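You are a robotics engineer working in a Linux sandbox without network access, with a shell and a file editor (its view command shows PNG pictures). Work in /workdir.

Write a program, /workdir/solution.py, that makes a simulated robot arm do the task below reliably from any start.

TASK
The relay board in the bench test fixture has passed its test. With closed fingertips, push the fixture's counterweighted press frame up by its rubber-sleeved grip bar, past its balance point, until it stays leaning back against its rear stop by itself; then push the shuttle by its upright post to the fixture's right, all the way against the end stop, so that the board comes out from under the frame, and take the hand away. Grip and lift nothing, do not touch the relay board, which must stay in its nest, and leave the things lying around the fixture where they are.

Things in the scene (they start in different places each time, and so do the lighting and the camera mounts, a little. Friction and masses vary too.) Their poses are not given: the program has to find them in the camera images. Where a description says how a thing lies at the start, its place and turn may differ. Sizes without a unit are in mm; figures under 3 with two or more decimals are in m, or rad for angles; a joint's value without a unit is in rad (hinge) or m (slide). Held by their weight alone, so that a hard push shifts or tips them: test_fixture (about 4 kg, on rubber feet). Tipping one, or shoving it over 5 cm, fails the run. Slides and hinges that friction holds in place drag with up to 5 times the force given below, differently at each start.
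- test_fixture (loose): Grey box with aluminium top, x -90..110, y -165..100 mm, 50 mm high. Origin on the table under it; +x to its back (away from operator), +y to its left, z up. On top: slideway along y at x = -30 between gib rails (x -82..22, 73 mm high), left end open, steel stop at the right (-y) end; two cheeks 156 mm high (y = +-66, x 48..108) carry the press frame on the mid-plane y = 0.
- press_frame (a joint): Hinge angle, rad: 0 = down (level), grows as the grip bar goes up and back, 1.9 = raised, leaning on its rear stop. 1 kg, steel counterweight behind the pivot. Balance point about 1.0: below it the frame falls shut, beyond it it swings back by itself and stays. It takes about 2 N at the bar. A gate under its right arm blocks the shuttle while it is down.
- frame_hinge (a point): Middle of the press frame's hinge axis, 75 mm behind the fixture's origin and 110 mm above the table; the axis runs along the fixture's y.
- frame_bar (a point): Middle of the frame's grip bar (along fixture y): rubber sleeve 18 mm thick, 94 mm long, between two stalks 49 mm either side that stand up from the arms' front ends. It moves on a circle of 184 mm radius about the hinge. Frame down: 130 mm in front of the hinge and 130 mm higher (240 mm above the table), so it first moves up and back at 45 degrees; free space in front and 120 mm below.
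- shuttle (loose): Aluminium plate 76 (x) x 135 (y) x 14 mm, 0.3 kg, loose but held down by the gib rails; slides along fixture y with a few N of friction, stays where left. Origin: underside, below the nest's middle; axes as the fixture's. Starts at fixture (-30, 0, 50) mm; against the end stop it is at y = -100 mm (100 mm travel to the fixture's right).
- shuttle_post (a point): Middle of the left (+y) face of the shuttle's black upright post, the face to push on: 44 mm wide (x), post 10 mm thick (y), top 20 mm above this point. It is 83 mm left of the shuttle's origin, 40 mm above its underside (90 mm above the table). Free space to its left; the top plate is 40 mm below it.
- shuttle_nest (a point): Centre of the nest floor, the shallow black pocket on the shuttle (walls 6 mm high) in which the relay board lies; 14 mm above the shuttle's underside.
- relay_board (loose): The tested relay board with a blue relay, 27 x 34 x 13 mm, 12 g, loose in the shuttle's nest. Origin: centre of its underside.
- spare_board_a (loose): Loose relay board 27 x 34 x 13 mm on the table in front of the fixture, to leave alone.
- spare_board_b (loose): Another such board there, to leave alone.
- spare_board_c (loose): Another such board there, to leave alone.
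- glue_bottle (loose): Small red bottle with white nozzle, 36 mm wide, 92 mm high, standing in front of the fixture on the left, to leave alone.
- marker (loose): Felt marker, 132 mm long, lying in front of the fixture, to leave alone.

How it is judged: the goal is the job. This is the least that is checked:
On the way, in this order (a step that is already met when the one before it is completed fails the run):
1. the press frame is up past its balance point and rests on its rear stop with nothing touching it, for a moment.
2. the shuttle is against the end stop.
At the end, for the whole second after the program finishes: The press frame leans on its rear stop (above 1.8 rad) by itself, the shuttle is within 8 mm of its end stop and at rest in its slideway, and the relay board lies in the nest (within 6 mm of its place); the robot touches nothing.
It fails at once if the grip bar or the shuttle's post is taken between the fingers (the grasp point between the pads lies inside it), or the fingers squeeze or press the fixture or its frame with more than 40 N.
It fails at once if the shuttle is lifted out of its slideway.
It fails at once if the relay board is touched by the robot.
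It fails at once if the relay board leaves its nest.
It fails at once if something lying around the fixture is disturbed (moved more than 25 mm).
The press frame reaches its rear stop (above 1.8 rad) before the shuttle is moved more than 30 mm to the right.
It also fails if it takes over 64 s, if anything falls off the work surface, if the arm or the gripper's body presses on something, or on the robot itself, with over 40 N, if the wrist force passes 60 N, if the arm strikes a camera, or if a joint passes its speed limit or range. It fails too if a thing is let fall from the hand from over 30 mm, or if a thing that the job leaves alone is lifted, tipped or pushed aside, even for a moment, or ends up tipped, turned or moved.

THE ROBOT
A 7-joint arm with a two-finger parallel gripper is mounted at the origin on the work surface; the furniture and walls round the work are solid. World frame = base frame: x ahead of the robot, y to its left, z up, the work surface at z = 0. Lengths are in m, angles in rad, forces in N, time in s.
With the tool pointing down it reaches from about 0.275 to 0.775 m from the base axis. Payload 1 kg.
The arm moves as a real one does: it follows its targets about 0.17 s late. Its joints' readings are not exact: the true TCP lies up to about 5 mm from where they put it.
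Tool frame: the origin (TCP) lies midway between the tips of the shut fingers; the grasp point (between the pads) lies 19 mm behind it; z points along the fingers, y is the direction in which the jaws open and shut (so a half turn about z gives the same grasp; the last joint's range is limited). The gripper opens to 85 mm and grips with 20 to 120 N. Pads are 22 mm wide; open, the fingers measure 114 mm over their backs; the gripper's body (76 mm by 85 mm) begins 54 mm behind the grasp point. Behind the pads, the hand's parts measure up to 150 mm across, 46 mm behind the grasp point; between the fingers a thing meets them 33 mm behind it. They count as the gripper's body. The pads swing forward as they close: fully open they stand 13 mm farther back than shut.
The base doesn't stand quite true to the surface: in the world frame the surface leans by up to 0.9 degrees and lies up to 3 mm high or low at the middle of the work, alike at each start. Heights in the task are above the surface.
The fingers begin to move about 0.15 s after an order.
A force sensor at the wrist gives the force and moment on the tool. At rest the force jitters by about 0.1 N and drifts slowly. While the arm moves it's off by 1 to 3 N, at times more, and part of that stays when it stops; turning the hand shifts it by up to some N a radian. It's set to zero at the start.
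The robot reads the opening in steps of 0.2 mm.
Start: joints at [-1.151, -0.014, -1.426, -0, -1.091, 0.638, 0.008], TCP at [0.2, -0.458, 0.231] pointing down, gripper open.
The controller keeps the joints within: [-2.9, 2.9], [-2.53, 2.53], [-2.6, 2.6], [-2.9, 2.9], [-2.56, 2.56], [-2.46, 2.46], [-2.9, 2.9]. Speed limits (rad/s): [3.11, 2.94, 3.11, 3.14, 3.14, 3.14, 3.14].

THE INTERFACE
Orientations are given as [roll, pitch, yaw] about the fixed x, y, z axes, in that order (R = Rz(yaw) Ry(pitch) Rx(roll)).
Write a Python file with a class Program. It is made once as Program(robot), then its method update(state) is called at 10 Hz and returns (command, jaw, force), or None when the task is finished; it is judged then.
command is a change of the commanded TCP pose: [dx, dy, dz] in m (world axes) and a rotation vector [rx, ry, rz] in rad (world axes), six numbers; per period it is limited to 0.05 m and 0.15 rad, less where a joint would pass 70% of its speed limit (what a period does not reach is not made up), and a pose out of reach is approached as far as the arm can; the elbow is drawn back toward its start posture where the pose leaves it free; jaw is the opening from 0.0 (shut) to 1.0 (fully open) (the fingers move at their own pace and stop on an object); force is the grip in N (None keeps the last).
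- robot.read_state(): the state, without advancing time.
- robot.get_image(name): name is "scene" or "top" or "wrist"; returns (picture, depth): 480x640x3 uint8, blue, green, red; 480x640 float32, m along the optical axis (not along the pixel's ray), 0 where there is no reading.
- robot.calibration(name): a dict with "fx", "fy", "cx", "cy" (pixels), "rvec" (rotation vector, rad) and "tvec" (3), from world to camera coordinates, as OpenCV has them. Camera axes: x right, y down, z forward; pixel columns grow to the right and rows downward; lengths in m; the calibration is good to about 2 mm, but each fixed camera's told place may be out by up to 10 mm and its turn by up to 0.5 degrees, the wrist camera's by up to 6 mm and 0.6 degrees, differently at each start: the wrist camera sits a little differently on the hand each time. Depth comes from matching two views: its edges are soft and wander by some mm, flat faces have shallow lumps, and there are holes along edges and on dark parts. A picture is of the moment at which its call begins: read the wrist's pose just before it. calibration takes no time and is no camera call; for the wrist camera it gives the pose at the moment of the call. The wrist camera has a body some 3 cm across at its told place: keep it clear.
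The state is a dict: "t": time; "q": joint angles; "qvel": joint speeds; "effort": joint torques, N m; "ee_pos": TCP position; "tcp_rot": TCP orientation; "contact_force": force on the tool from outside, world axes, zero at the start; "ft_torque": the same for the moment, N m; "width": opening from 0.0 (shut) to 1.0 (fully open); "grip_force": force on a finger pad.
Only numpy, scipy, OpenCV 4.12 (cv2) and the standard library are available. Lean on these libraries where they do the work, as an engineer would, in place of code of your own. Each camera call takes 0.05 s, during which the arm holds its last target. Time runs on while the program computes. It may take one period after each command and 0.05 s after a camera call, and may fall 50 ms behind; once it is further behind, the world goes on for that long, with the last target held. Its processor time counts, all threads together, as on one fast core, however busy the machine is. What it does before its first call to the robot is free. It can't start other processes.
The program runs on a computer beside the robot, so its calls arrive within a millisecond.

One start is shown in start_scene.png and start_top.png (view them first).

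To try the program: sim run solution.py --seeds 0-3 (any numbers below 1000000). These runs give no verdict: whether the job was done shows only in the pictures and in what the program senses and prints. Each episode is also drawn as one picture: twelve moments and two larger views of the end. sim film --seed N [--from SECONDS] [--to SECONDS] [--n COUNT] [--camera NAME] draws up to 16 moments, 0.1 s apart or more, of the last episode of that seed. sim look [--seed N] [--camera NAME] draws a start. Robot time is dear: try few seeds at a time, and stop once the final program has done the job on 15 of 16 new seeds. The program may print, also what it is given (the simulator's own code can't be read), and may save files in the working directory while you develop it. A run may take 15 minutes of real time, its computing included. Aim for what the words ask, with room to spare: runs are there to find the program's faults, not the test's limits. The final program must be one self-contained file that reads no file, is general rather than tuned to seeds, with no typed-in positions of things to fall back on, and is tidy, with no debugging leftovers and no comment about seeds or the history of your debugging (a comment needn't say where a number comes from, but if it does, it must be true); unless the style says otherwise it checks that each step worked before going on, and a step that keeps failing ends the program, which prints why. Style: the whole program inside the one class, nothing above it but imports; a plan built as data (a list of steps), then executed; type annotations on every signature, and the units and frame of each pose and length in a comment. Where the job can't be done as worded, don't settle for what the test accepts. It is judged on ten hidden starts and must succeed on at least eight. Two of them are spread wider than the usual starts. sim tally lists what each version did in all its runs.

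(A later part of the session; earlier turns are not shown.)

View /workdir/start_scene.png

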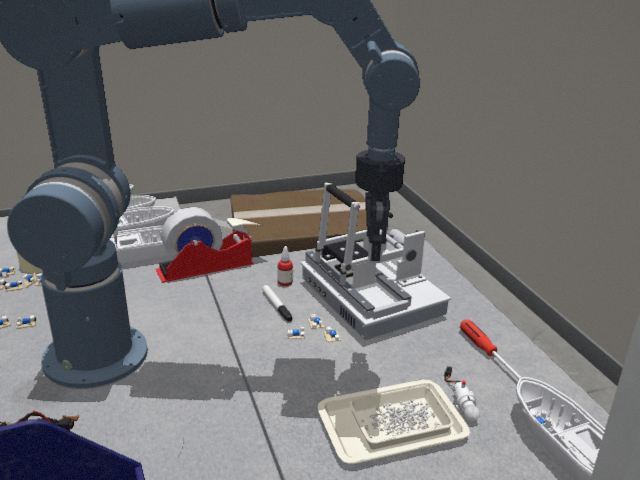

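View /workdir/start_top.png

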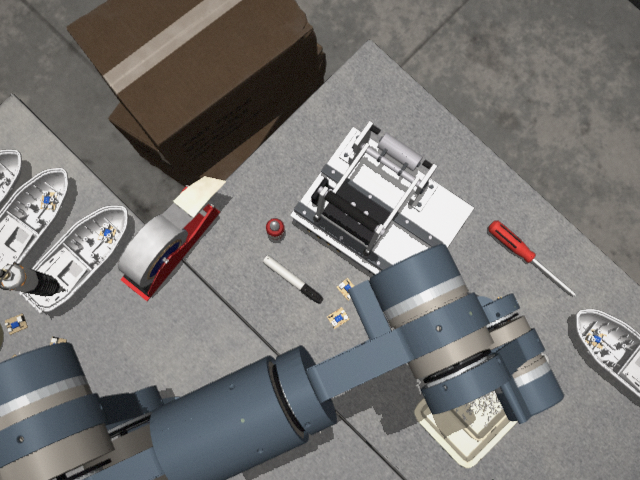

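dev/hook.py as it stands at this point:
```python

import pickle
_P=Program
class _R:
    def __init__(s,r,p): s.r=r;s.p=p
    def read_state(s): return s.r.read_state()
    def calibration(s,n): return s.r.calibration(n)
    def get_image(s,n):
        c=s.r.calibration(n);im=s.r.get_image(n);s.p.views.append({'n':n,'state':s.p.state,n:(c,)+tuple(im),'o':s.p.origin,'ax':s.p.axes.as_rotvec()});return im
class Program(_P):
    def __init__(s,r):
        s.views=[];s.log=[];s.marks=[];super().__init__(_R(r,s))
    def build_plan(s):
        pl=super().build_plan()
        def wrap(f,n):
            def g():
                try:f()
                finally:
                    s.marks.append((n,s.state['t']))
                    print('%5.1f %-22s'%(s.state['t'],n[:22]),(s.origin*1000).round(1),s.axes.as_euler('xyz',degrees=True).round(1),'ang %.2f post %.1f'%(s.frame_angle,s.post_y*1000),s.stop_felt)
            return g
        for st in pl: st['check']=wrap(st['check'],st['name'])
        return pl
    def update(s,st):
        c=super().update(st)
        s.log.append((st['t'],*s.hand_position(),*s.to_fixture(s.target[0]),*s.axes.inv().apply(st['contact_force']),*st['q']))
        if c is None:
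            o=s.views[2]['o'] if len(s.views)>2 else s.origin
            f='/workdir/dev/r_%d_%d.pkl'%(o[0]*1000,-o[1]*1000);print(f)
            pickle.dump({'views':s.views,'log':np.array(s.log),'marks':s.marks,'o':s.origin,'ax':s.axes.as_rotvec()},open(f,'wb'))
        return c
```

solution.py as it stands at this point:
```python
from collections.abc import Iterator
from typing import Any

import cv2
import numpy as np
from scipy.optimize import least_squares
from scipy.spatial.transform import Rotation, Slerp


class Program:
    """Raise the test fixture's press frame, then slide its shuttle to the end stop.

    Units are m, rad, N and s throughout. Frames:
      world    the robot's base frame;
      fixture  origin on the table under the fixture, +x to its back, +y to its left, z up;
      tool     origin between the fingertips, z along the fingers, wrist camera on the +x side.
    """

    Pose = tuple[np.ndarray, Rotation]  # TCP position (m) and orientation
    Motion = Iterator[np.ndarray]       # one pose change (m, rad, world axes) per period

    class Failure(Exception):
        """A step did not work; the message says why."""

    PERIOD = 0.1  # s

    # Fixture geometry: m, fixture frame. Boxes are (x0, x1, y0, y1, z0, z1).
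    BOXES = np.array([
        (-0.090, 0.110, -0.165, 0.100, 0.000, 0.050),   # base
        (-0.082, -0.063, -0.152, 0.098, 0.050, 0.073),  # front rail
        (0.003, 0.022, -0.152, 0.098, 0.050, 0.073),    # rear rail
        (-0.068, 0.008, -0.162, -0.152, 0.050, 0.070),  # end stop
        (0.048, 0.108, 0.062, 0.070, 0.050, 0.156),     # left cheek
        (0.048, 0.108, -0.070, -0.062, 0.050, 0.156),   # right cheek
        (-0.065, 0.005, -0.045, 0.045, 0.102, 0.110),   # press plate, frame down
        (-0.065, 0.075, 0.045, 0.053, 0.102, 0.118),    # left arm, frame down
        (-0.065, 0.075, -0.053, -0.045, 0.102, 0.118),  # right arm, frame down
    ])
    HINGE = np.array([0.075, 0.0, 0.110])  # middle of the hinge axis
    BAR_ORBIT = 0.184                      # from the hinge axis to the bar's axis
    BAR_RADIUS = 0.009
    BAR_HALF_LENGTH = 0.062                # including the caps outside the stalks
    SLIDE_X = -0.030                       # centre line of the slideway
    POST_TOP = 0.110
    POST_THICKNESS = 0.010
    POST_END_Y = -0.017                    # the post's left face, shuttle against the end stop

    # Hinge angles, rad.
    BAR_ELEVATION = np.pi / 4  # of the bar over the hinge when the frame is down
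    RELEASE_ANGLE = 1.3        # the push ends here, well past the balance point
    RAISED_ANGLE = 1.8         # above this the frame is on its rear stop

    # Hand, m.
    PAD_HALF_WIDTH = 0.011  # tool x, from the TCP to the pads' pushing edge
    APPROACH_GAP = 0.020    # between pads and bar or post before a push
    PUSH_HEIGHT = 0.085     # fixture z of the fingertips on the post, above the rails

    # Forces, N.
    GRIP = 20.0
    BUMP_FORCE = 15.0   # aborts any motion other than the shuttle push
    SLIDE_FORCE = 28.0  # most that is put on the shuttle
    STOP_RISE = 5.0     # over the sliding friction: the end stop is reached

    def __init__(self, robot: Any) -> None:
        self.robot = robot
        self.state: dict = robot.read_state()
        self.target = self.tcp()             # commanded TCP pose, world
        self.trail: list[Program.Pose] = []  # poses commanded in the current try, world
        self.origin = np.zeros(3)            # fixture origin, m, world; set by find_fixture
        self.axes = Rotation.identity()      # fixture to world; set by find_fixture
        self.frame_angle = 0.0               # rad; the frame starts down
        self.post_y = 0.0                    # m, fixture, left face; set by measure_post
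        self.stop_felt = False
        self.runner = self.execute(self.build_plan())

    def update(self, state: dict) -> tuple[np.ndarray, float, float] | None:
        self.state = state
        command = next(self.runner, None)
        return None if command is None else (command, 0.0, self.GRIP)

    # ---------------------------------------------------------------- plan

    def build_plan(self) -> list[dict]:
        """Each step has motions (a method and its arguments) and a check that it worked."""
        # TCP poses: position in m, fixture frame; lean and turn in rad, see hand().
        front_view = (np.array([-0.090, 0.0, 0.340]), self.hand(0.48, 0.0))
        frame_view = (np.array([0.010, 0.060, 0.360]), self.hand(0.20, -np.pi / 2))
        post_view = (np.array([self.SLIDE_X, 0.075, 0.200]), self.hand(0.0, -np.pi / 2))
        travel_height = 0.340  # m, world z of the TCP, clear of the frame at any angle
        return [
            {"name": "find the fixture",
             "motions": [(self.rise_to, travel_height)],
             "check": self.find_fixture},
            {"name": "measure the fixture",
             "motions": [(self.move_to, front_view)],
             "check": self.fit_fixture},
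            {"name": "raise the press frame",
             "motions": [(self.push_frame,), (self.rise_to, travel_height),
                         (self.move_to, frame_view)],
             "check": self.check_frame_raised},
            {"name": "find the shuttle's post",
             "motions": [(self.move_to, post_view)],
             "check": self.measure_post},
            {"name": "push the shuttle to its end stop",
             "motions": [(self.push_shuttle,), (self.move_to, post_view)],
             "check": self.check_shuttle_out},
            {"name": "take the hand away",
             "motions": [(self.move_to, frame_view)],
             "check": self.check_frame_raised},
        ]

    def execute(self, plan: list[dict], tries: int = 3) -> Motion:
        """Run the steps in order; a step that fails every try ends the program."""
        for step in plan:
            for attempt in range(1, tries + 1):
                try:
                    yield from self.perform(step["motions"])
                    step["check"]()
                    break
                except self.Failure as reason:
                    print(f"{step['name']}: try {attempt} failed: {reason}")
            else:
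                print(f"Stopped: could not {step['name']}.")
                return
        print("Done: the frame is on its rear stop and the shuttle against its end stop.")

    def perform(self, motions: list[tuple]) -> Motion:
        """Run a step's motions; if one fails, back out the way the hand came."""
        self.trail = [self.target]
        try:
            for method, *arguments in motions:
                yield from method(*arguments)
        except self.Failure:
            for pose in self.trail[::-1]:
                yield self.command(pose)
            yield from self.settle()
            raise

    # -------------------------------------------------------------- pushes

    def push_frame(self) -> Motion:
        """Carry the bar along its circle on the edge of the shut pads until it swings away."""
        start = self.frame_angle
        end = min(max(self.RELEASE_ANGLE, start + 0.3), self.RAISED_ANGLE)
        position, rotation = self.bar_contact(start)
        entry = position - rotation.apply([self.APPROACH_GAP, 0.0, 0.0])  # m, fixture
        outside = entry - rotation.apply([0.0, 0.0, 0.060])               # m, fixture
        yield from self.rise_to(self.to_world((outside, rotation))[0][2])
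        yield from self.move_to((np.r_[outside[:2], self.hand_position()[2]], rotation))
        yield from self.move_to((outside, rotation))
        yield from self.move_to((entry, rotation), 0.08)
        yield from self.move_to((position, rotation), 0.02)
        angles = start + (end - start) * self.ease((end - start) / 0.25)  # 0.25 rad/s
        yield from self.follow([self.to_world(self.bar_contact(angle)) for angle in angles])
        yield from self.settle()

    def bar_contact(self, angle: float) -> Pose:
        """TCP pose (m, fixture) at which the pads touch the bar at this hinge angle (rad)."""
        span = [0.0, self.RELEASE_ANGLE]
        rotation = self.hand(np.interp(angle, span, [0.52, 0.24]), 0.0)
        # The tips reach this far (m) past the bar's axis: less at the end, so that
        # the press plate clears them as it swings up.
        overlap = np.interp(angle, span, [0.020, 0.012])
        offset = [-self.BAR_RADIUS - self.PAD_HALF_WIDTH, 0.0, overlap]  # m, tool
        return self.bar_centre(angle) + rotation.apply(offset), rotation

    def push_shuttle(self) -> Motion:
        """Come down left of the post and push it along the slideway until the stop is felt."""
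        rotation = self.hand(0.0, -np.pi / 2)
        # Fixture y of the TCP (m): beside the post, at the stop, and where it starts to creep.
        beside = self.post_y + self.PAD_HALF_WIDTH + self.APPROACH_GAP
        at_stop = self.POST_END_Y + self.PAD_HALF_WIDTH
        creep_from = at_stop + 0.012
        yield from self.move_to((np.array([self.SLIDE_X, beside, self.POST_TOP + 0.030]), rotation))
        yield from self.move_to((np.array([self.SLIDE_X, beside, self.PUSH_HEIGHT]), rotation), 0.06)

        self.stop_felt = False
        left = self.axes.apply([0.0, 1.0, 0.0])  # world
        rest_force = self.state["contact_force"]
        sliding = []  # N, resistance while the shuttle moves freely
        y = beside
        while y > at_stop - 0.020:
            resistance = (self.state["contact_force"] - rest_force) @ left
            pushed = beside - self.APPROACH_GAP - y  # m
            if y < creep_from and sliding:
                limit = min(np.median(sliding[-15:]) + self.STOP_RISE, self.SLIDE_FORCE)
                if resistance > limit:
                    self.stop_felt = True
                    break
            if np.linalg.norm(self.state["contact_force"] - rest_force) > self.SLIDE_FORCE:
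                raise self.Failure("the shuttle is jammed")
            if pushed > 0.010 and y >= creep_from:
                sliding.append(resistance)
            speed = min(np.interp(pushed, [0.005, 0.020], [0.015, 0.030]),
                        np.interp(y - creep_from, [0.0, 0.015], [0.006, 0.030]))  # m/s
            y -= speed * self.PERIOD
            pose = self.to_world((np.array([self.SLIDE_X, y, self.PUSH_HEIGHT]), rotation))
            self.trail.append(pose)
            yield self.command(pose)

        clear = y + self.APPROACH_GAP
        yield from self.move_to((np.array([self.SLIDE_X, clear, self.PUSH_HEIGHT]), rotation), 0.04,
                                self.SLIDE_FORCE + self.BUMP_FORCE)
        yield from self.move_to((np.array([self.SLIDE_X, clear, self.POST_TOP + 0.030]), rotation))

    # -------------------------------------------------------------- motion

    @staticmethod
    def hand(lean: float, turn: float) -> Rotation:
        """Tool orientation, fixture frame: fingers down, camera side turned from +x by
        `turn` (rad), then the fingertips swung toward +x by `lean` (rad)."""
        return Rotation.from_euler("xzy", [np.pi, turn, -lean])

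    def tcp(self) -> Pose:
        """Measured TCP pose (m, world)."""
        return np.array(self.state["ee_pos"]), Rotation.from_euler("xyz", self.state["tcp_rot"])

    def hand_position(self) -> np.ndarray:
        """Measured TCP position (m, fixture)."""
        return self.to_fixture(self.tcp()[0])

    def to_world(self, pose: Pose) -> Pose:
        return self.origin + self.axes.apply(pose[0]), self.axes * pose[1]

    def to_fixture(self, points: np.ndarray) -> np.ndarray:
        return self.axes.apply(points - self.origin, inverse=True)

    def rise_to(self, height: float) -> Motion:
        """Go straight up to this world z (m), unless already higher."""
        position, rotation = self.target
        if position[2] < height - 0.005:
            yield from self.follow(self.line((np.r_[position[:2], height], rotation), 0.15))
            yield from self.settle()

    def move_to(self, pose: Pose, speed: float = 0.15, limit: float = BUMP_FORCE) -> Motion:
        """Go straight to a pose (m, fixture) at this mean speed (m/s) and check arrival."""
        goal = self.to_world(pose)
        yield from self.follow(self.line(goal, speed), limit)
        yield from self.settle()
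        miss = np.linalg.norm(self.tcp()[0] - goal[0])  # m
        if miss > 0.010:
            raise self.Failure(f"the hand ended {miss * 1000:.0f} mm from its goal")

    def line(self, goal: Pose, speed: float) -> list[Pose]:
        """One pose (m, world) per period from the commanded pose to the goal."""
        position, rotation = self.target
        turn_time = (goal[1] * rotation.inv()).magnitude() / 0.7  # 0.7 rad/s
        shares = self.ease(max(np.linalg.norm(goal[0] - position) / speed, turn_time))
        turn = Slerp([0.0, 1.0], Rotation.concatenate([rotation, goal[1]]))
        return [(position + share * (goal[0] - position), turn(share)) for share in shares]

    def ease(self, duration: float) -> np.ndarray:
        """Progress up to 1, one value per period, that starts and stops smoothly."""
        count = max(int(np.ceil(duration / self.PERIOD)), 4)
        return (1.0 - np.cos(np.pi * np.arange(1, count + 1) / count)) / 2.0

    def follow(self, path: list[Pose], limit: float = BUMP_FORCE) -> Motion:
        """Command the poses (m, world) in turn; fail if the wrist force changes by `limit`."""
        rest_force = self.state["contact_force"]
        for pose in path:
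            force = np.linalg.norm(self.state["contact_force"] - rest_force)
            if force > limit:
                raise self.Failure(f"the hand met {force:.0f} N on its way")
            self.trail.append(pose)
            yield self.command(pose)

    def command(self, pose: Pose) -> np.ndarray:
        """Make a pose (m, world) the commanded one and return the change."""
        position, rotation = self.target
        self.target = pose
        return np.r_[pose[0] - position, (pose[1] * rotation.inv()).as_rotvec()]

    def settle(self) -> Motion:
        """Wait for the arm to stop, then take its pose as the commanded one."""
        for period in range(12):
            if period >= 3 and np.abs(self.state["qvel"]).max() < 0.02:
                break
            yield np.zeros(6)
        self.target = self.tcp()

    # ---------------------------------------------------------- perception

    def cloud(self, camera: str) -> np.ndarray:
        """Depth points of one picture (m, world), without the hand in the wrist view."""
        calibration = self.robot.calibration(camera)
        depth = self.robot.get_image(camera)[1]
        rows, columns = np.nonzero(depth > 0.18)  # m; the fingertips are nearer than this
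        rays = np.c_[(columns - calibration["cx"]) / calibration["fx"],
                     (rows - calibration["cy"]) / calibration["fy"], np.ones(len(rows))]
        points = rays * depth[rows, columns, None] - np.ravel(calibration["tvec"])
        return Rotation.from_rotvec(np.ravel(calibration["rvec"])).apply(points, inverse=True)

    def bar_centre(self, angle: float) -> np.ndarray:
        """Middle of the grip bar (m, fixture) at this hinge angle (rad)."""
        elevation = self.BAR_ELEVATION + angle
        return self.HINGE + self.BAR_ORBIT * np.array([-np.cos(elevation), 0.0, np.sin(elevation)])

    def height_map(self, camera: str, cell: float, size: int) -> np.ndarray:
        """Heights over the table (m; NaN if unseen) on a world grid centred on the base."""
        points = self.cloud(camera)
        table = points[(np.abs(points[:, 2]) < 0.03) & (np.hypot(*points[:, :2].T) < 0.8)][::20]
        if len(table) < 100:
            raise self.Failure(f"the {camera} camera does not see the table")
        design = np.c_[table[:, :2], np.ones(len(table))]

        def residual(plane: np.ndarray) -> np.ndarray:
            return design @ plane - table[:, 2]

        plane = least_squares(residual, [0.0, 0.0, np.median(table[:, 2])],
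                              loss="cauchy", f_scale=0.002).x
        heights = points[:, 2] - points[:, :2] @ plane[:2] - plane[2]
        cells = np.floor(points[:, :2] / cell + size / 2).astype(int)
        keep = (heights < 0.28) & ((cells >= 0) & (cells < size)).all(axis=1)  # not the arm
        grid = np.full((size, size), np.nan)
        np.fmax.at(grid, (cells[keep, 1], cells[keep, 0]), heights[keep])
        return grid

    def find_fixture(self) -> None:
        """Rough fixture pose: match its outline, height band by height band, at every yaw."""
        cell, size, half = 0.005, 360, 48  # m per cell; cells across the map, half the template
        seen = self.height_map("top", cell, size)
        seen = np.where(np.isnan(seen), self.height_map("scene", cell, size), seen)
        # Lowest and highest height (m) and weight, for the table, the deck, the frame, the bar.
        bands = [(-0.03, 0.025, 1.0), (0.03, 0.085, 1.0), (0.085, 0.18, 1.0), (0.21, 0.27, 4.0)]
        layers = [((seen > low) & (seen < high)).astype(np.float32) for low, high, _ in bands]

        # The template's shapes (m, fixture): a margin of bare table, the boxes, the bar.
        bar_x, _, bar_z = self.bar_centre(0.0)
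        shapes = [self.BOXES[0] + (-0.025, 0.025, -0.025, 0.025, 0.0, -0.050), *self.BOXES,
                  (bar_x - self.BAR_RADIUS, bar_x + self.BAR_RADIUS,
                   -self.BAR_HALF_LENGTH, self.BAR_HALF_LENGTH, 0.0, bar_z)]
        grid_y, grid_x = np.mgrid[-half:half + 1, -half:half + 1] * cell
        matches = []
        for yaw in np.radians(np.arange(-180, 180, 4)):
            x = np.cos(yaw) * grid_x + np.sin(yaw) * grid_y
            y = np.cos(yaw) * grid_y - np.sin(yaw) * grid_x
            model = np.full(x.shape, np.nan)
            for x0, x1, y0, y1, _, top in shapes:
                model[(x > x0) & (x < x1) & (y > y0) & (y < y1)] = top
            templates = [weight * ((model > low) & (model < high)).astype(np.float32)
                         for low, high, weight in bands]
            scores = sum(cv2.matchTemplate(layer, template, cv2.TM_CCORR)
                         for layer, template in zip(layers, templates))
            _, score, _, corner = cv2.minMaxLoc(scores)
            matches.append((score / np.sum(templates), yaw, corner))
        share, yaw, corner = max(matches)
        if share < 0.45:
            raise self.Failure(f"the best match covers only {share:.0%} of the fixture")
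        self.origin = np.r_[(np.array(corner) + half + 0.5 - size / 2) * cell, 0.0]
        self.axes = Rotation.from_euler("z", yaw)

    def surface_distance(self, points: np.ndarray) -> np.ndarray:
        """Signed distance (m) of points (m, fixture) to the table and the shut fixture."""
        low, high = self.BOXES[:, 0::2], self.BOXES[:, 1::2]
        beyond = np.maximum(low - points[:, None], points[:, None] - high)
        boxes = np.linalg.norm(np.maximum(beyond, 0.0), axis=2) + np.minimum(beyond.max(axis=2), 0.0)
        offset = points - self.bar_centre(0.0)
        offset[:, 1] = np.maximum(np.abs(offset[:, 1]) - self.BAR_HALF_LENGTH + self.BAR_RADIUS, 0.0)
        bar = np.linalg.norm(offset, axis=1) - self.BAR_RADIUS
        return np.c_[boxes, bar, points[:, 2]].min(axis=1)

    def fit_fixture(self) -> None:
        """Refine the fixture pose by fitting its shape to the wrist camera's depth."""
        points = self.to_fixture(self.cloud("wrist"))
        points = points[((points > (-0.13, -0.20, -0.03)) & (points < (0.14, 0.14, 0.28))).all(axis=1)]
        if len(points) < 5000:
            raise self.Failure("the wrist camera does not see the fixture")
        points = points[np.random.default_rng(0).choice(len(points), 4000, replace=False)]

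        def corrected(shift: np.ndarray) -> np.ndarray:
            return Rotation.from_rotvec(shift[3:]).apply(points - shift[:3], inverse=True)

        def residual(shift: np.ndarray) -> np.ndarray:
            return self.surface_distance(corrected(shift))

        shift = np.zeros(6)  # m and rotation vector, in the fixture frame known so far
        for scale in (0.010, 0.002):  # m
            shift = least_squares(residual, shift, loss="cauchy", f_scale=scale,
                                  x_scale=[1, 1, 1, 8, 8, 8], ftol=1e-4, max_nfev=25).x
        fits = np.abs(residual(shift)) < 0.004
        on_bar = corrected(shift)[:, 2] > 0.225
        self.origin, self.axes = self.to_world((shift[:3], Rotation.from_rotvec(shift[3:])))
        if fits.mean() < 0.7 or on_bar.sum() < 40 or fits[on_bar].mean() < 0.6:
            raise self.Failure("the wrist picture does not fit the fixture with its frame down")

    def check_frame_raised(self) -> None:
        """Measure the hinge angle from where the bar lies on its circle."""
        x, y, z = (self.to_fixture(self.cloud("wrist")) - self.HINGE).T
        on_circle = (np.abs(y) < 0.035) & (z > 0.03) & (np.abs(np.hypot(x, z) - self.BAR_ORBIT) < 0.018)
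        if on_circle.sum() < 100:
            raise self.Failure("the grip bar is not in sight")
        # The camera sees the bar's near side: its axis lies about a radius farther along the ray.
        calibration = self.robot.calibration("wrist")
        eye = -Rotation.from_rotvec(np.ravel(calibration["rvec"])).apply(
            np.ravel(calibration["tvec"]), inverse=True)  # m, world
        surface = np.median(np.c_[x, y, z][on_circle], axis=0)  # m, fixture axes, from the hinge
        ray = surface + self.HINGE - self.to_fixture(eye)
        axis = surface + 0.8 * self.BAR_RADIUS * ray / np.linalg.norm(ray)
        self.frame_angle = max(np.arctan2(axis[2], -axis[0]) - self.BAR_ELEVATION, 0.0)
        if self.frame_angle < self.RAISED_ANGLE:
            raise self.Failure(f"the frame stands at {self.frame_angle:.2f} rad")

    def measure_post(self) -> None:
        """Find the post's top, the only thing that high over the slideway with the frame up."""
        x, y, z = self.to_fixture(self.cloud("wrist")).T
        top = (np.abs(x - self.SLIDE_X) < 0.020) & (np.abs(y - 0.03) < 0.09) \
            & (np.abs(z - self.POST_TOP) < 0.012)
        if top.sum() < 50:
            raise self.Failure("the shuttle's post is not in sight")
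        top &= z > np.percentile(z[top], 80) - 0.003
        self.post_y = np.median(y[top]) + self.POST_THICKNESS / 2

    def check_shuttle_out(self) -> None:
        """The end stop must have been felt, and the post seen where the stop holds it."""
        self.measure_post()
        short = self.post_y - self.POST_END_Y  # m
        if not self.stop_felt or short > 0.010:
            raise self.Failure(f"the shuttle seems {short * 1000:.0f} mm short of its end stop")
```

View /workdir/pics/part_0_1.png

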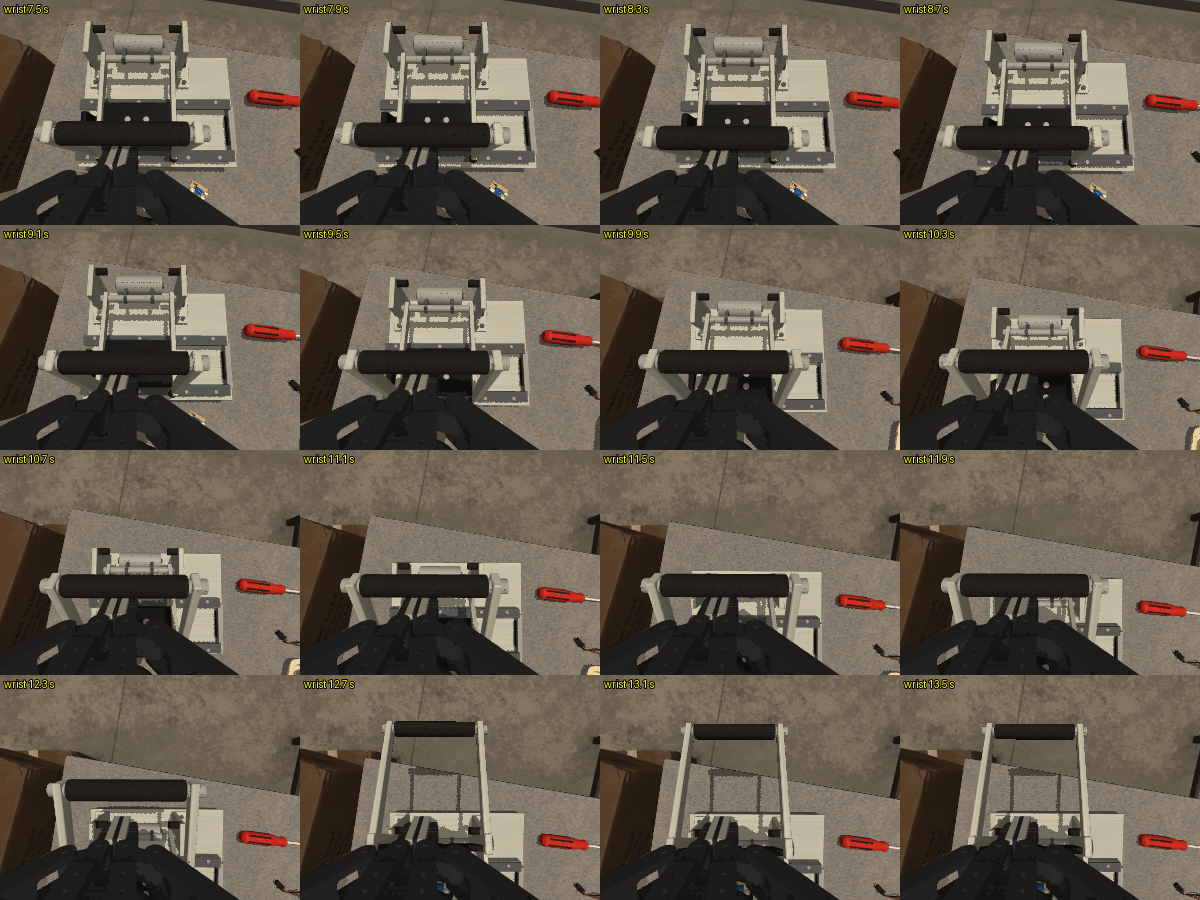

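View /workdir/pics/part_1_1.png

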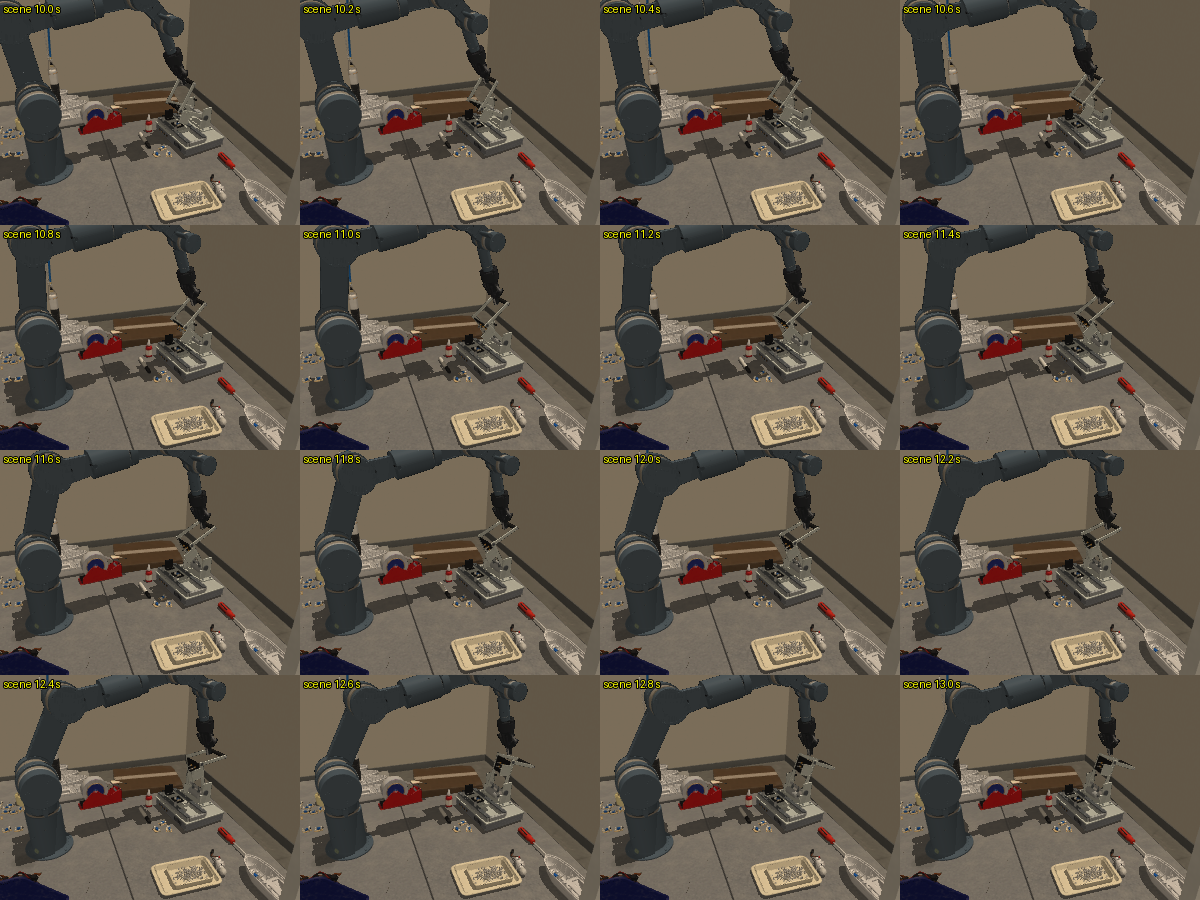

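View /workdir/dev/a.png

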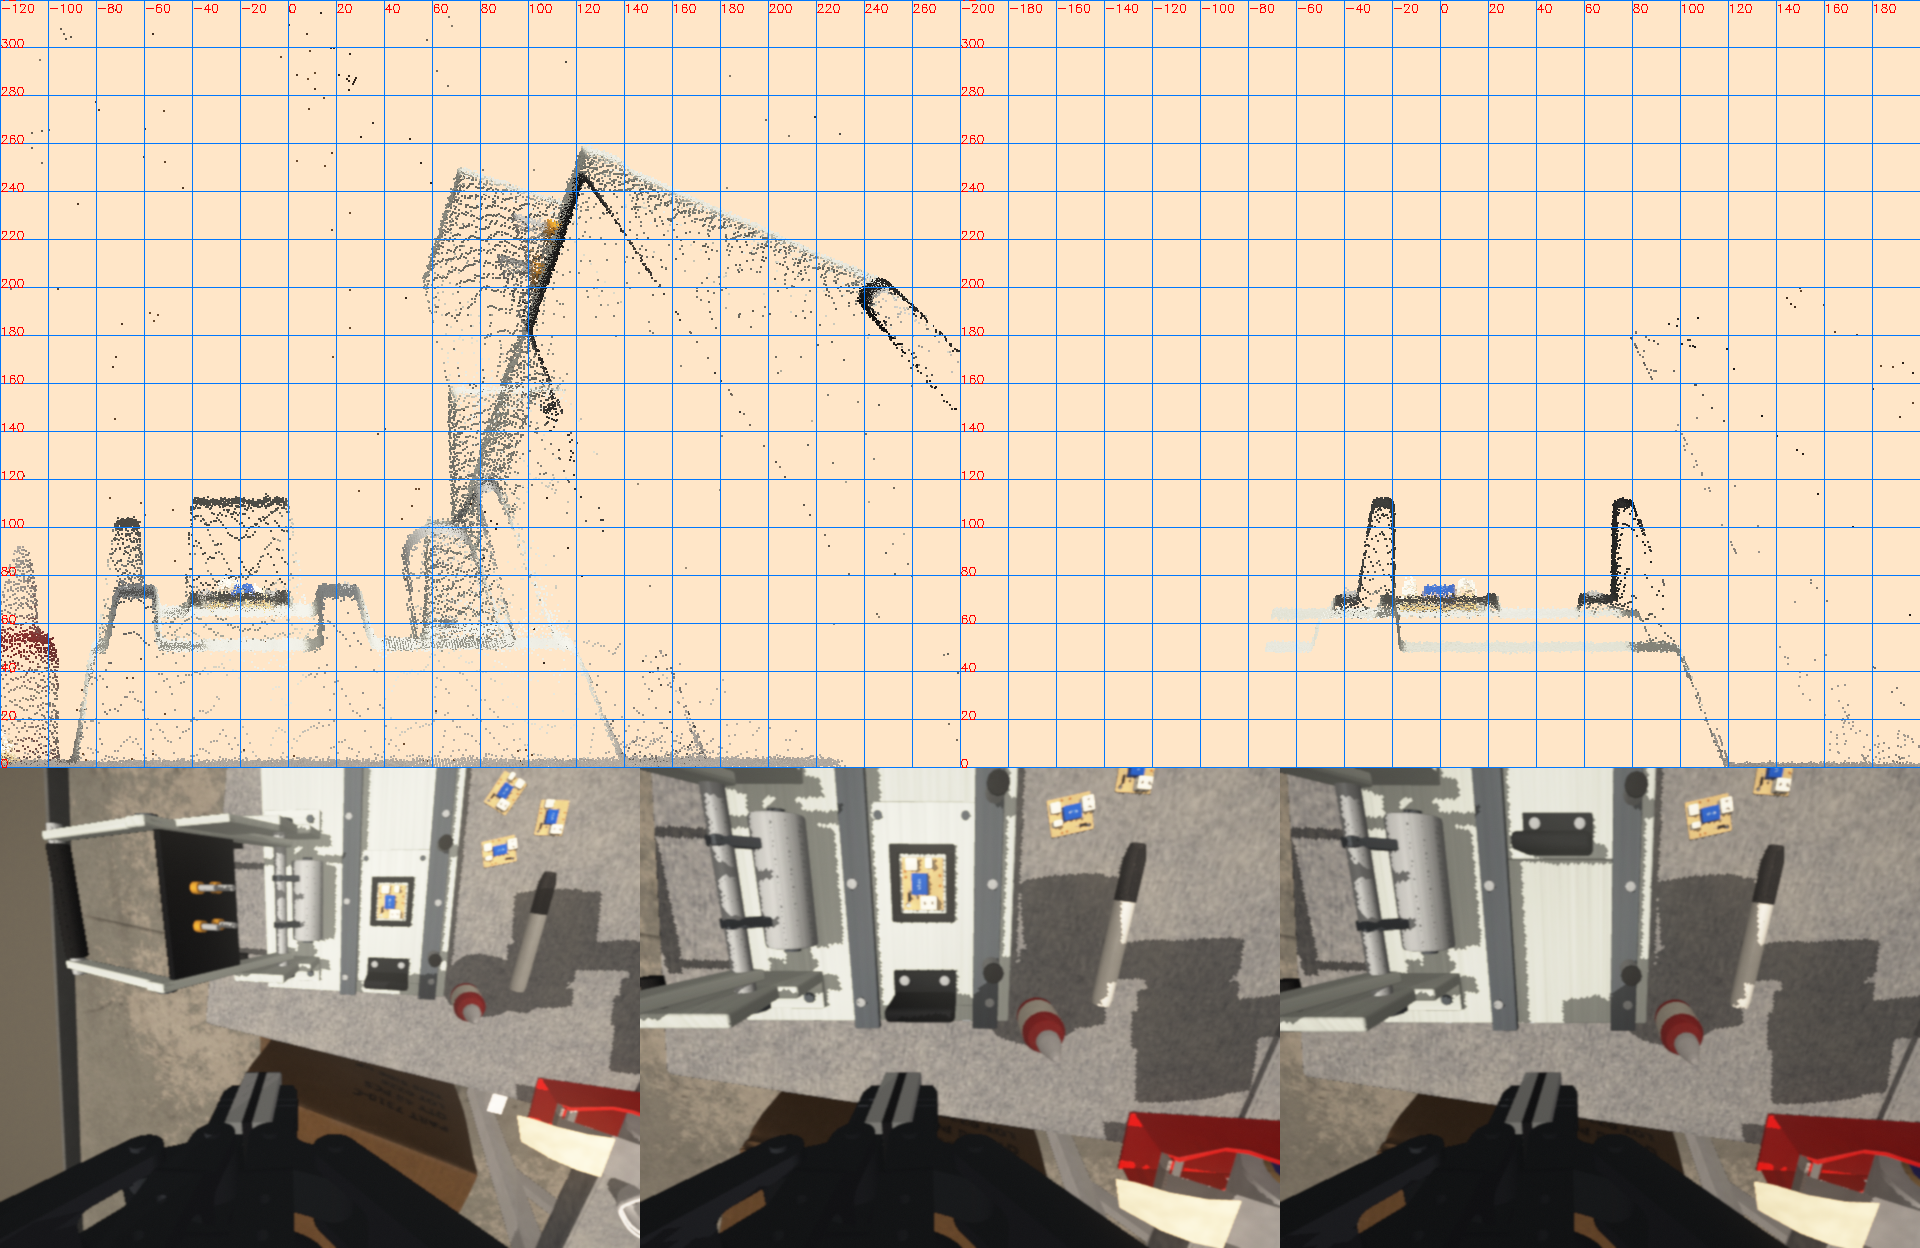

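```bash
cd /workdir; cat > dev/ed.py <<'E'
s=open('solution.py').read()
def rep(a,b):
    global s
    assert s.count(a)==1,a
    s=s.replace(a,b)
rep('''    BOXES = np.array([''','''    BODY_BOXES = np.array([''')
rep('''# right cheek
''','''# right cheek
    ])
    FRAME_BOXES = np.array([
''')
rep("RELEASE_ANGLE = 1.3        #","RELEASE_ANGLE = 1.35       #")
rep('''above the rails
''','''above the rails
    TRAVEL_HEIGHT = 0.340   # z of the TCP that clears the frame at any angle
''')
rep('''        self.stop_felt = False
        self.runner''','''        self.sliding: list[float] = []       # N, resistance while the shuttle slides freely
        self.stop_felt = False
        self.runner''')
rep("np.array([-0.090, 0.0, 0.340])","np.array([-0.090, 0.0, self.TRAVEL_HEIGHT])")
rep('''        travel_height = 0.340  # m, world z of the TCP, clear of the frame at any angle
''','''        stop_view = (np.array([self.SLIDE_X, -0.025, 0.220]), self.hand(0.0, -np.pi / 2))
''')
rep("[(self.rise_to, travel_height)],","[(self.rise,)],")
rep('''[(self.push_frame,), (self.rise_to, travel_height),
                         (self.move_to, frame_view)],''','''[(self.push_frame,), (self.rise,), (self.move_to, frame_view)],''')
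rep('"check": self.fit_fixture}','"check": self.measure_fixture}')
rep("[(self.push_shuttle,), (self.move_to, post_view)]","[(self.push_shuttle,), (self.move_to, stop_view)]")
rep('''        yield from self.rise_to(self.to_world((outside, rotation))[0][2])
        yield from self.move_to((np.r_[outside[:2], self.hand_position()[2]], rotation))
''','''        yield from self.move_to((np.r_[outside[:2], self.TRAVEL_HEIGHT], rotation))
''')
rep('''        span = [0.0, self.RELEASE_ANGLE]
        rotation = self.hand(np.interp(angle, span, [0.52, 0.24]), 0.0)
        # The tips reach this far (m) past the bar's axis: less at the end, so that
        # the press plate clears them as it swings up.
        overlap = np.interp(angle, span, [0.020, 0.012])
''','''        rotation = self.hand(np.interp(angle, [0.0, self.RELEASE_ANGLE], [0.52, 0.22]), 0.0)
        # The tips reach this far (m) past the bar's axis. Beyond the balance point they
        # draw back, so that the press plate clears them as it swings up.
        overlap = np.interp(angle, [0.0, 1.1, self.RELEASE_ANGLE], [0.020, 0.015, 0.002])
''')
rep("creep_from = at_stop + 0.012","creep_from = at_stop + 0.015")
rep('''        sliding = []  # N, resistance while the shuttle moves freely
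''','')
rep('''            resistance = (self.state["contact_force"] - rest_force) @ left
            pushed = beside - self.APPROACH_GAP - y  # m
            if y < creep_from and sliding:
                limit = min(np.median(sliding[-15:]) + self.STOP_RISE, self.SLIDE_FORCE)
                if resistance > limit:
                    self.stop_felt = True
                    break
            if np.linalg.norm(self.state["contact_force"] - rest_force) > self.SLIDE_FORCE:
                raise self.Failure("the shuttle is jammed")
            if pushed > 0.010 and y >= creep_from:
                sliding.append(resistance)
''','''            force = self.state["contact_force"] - rest_force  # N, world
            pushed = beside - self.APPROACH_GAP - y           # m
            if y < creep_from:
                if force @ left > np.median(self.sliding[-15:] or [0.0]) + self.STOP_RISE:
                    self.stop_felt = True
                    break
            elif pushed > 0.010:
                self.sliding.append(force @ left)
            if np.linalg.norm(force) > self.SLIDE_FORCE:
                raise self.Failure("the shuttle is jammed")
''')
rep("clear = y + self.APPROACH_GAP\n","clear = y + self.APPROACH_GAP  # m, fixture y\n")
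rep('''    def hand_position(self) -> np.ndarray:
        """Measured TCP position (m, fixture)."""
        return self.to_fixture(self.tcp()[0])

''','')
rep('''-> Pose:
        return self.origin +''','''-> Pose:
        """A pose (m, fixture) in the world frame."""
        return self.origin +''')
rep('''        return self.axes.apply(points - self.origin''','''        """Points (m, world) in the fixture frame."""
        return self.axes.apply(points - self.origin''')
rep('''    def rise_to(self, height: float) -> Motion:
        """Go straight up to this world z (m), unless already higher."""
        position, rotation = self.target
        if position[2] < height - 0.005:
            yield from self.follow(self.line((np.r_[position[:2], height], rotation), 0.15))
            yield from self.settle()
''','''    def rise(self) -> Motion:
        """Go straight up to the travel height."""
        position, rotation = self.target  # m, world
        goal = (np.r_[position[:2], self.TRAVEL_HEIGHT], rotation)
        yield from self.follow(self.line(goal, 0.15))
        yield from self.settle()
''')
rep('''[self.BOXES[0] + (-0.025, 0.025, -0.025, 0.025, 0.0, -0.050), *self.BOXES,
''','''[self.BODY_BOXES[0] + (-0.025, 0.025, -0.025, 0.025, 0.0, -0.050),
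                  *self.BODY_BOXES, *self.FRAME_BOXES,
''')
a=s.index("    def surface_distance");b=s.index("    def check_frame_raised")
s=s[:a]+'''    @staticmethod
    def box_distance(points: np.ndarray, boxes: np.ndarray) -> np.ndarray:
        """Signed distance (m) of each point to the nearest box, both in the same frame."""
        beyond = np.maximum(boxes[:, 0::2] - points[:, None], points[:, None] - boxes[:, 1::2])
        outside = np.linalg.norm(np.maximum(beyond, 0.0), axis=2)
        return (outside + np.minimum(beyond.max(axis=2), 0.0)).min(axis=1)

    def surface_distance(self, points: np.ndarray) -> np.ndarray:
        """Signed distance (m) of points (m, fixture) to the table, the fixture and its frame."""
        swing = Rotation.from_euler("y", self.frame_angle)
        lowered = swing.apply(points - self.HINGE, inverse=True) + self.HINGE
        from_bar = np.abs(lowered - self.bar_centre(0.0))
        from_bar[:, 1] = np.maximum(from_bar[:, 1] - self.BAR_HALF_LENGTH + self.BAR_RADIUS, 0.0)
        return np.min([points[:, 2],
                       self.box_distance(points, self.BODY_BOXES),
                       self.box_distance(lowered, self.FRAME_BOXES),
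                       np.linalg.norm(from_bar, axis=1) - self.BAR_RADIUS], axis=0)

    def fit_fixture(self, cloud: np.ndarray) -> None:
        """Refine the fixture pose by fitting its shape to depth points (m, world)."""
        points = self.to_fixture(cloud)
        near = ((points > (-0.13, -0.20, -0.03)) & (points < (0.14, 0.14, 0.28))).all(axis=1)
        # The shuttle, which is not in the shape, may be anywhere in this box (m, fixture).
        shuttle = self.box_distance(points, np.array([(-0.060, 0.0, -0.148, 0.090, 0.056, 0.098)]))
        points = points[near & (shuttle > 0.0)]
        if len(points) < 5000:
            raise self.Failure("the wrist camera does not see the fixture")
        points = np.random.default_rng(0).choice(points, 4000, replace=False)

        def residual(shift: np.ndarray) -> np.ndarray:
            turn = Rotation.from_rotvec(shift[3:])
            return self.surface_distance(turn.apply(points - shift[:3], inverse=True))

        shift = np.zeros(6)  # m and rotation vector, in the fixture frame known so far
        for scale in (0.010, 0.002):  # m
            shift = least_squares(residual, shift, loss="cauchy", f_scale=scale,
                                  x_scale=[1, 1, 1, 8, 8, 8], ftol=1e-4, max_nfev=25).x
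        share = np.mean(np.abs(residual(shift)) < 0.004)
        if share < 0.6:
            raise self.Failure(f"only {share:.0%} of the wrist picture fits the fixture")
        self.origin, self.axes = self.to_world((shift[:3], Rotation.from_rotvec(shift[3:])))

    def measure_fixture(self) -> None:
        """Fit the fixture from close by and confirm that the bar is where the fit puts it."""
        cloud = self.cloud("wrist")
        self.fit_fixture(cloud)
        angle = self.hinge_angle(cloud)
        if abs(angle) > 0.1:
            raise self.Failure(f"the frame seems to be at {angle:.2f} rad, not down")

    def hinge_angle(self, cloud: np.ndarray) -> float:
        """The frame's angle (rad), from where wrist depth points (m, world) show the bar."""
        points = self.to_fixture(cloud) - self.HINGE  # m, fixture axes, from the hinge
        x, y, z = points.T
        bar = (np.abs(y) < 0.035) & (z > 0.03) & (np.abs(np.hypot(x, z) - self.BAR_ORBIT) < 0.018)
        if bar.sum() < 100:
            raise self.Failure("the grip bar is not in sight")
        # The camera sees the bar's near side: its axis lies a little farther along the ray.
        calibration = self.robot.calibration("wrist")
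        eye = -Rotation.from_rotvec(np.ravel(calibration["rvec"])).apply(
            np.ravel(calibration["tvec"]), inverse=True)  # m, world
        surface = np.median(points[bar], axis=0)
        ray = surface + self.HINGE - self.to_fixture(eye)
        axis = surface + 0.8 * self.BAR_RADIUS * ray / np.linalg.norm(ray)
        return float(np.arctan2(axis[2], -axis[0]) - self.BAR_ELEVATION)

    def check_frame_raised(self) -> None:
        """With the hand clear of it, the frame must be leaning on its rear stop."""
        self.frame_angle = max(self.hinge_angle(self.cloud("wrist")), 0.0)
        if self.frame_angle < self.RAISED_ANGLE:
            raise self.Failure(f"the frame stands at {self.frame_angle:.2f} rad")

    def measure_post(self) -> None:
        """Find the post's top, the only thing that high over the slideway with the frame up.
        The fixture is fitted to the same picture, so the camera's own error drops out."""
        cloud = self.cloud("wrist")
        self.fit_fixture(cloud)
        x, y, z = self.to_fixture(cloud).T  # m, fixture
        top = ((np.abs(x - self.SLIDE_X) < 0.020) & (y > -0.06) & (y < 0.12)
               & (np.abs(z - self.POST_TOP) < 0.012))
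'''+s[s.index("        if top.sum() < 50"):]
rep("short > 0.010","short > 0.005")
open('solution.py','w').write(s)
E
python3 dev/ed.py; sed -i 's/s.hand_position()/s.to_fixture(st["ee_pos"])/' dev/hook.py
cat > dev/mk.sh <<'E'
cat solution.py dev/hook.py | sed 's/^        if share < 0\.\(.*\):/        print("      share %.2f"%share,end="")\n&/' > dev/t.py
E
sh dev/mk.sh; sim run dev/t.py --seeds 2-5
```

```text
seed 2: ran (36.29 s, 0.24 s of it while the program computed)
  peaks (forces smoothed over 0.04 s; joint_speed as a share of its limit): {'wrist_N': 8.0, 'joint_speed': 0.35}
  printed:
          share 0.74  1.2 find the fixture       [ 537.5 -372.5    0. ] [  0.   0. -48.] ang 0.00 post 0.0 False
          share 0.83  4.0 measure the fixture    [ 526.9 -375.9    3.2] [ -0.7  -0.7 -51.6] ang 0.00 post 0.0 False
     18.3 raise the press frame  [ 526.9 -375.9    3.2] [ -0.7  -0.7 -51.6] ang 1.90 post 0.0 False
          share 0.76 19.8 find the shuttle's pos [ 532.6 -372.9    4.8] [ -0.7  -0.6 -51.4] ang 1.90 post 81.8 False
          share 0.84 33.3 push the shuttle to it [ 533.2 -374.7    5. ] [ -0.7  -0.6 -52.1] ang 1.90 post -20.5 True
     34.9 take the hand away     [ 533.2 -374.7    5. ] [ -0.7  -0.6 -52.1] ang 1.90 post -20.5 True
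    Done: the frame is on its rear stop and the shuttle against its end stop.
    /workdir/dev/r_537_372.pkl
seed 3: ran (34.43 s, 0.38 s of it while the program computed)
  peaks (forces smoothed over 0.04 s; joint_speed as a share of its limit): {'wrist_N': 7.41, 'joint_speed': 0.35}
  printed:
          share 0.74  1.1 find the fixture       [ 422.5 -317.5    0. ] [  0.   0. -44.] ang 0.00 post 0.0 False
          share 0.82  3.7 measure the fixture    [ 421.2 -310.2    9.4] [ -0.4  -0.5 -41.9] ang 0.00 post 0.0 False
     17.1 raise the press frame  [ 421.2 -310.2    9.4] [ -0.4  -0.5 -41.9] ang 1.90 post 0.0 False
          share 0.76 18.7 find the shuttle's pos [ 421.7 -312.3    9.2] [ -0.6  -1.  -42.1] ang 1.90 post 81.2 False
          share 0.82 31.5 push the shuttle to it [ 422.2 -315.     9.7] [ -0.6  -1.  -42.9] ang 1.90 post -20.0 True
     33.1 take the hand away     [ 422.2 -315.     9.7] [ -0.6  -1.  -42.9] ang 1.90 post -20.0 True
    Done: the frame is on its rear stop and the shuttle against its end stop.
    /workdir/dev/r_422_317.pkl
seed 4: ran (34.83 s, 0.28 s of it while the program computed)
  peaks (forces smoothed over 0.04 s; joint_speed as a share of its limit): {'wrist_N': 6.83, 'joint_speed': 0.35}
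  printed:
          share 0.75  1.2 find the fixture       [ 487.5 -387.5    0. ] [  0.   0. -52.] ang 0.00 post 0.0 False
          share 0.82  3.8 measure the fixture    [ 501.3 -390.8    3.3] [ -0.5  -0.5 -50.9] ang 0.00 post 0.0 False
     17.7 raise the press frame  [ 501.3 -390.8    3.3] [ -0.5  -0.5 -50.9] ang 1.89 post 0.0 False
          share 0.75 19.3 find the shuttle's pos [ 500.6 -390.3    2.1] [ -0.6  -1.  -51.1] ang 1.89 post 80.8 False
          share 0.83 31.9 push the shuttle to it [ 499.9 -392.1    2.7] [ -0.5  -0.9 -51.7] ang 1.89 post -19.4 True
     33.5 take the hand away     [ 499.9 -392.1    2.7] [ -0.5  -0.9 -51.7] ang 1.90 post -19.4 True
    Done: the frame is on its rear stop and the shuttle against its end stop.
    /workdir/dev/r_487_387.pkl
seed 5: ran (33.95 s, 0.4 s of it while the program computed)
  peaks (forces smoothed over 0.04 s; joint_speed as a share of its limit): {'wrist_N': 8.12, 'joint_speed': 0.36}
  printed:
          share 0.74  1.1 find the fixture       [ 452.5 -297.5    0. ] [  0.   0. -48.] ang 0.00 post 0.0 False
          share 0.83  3.9 measure the fixture    [ 456.3 -304.2    5.8] [ -0.4  -0.7 -47.9] ang 0.00 post 0.0 False
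     17.1 raise the press frame  [ 456.3 -304.2    5.8] [ -0.4  -0.7 -47.9] ang 1.90 post 0.0 False
          share 0.74 18.7 find the shuttle's pos [ 449.9 -301.2    3.1] [ -0.7  -0.8 -47.9] ang 1.90 post 80.7 False
          share 0.83 31.1 push the shuttle to it [ 449.6 -303.5    3.5] [ -0.7  -0.8 -48.6] ang 1.90 post -20.6 True
     32.6 take the hand away     [ 449.6 -303.5    3.5] [ -0.7  -0.8 -48.6] ang 1.90 post -20.6 True
    Done: the frame is on its rear stop and the shuttle against its end stop.
    /workdir/dev/r_452_297.pkl
seed 2 drawn, picture: /workdir/pics/film_13_2.png
seed 3 drawn, picture: /workdir/pics/film_13_3.png
seed 4 drawn, picture: /workdir/pics/film_13_4.png
seed 5 drawn, picture: /workdir/pics/film_13_5.png
4 run
```

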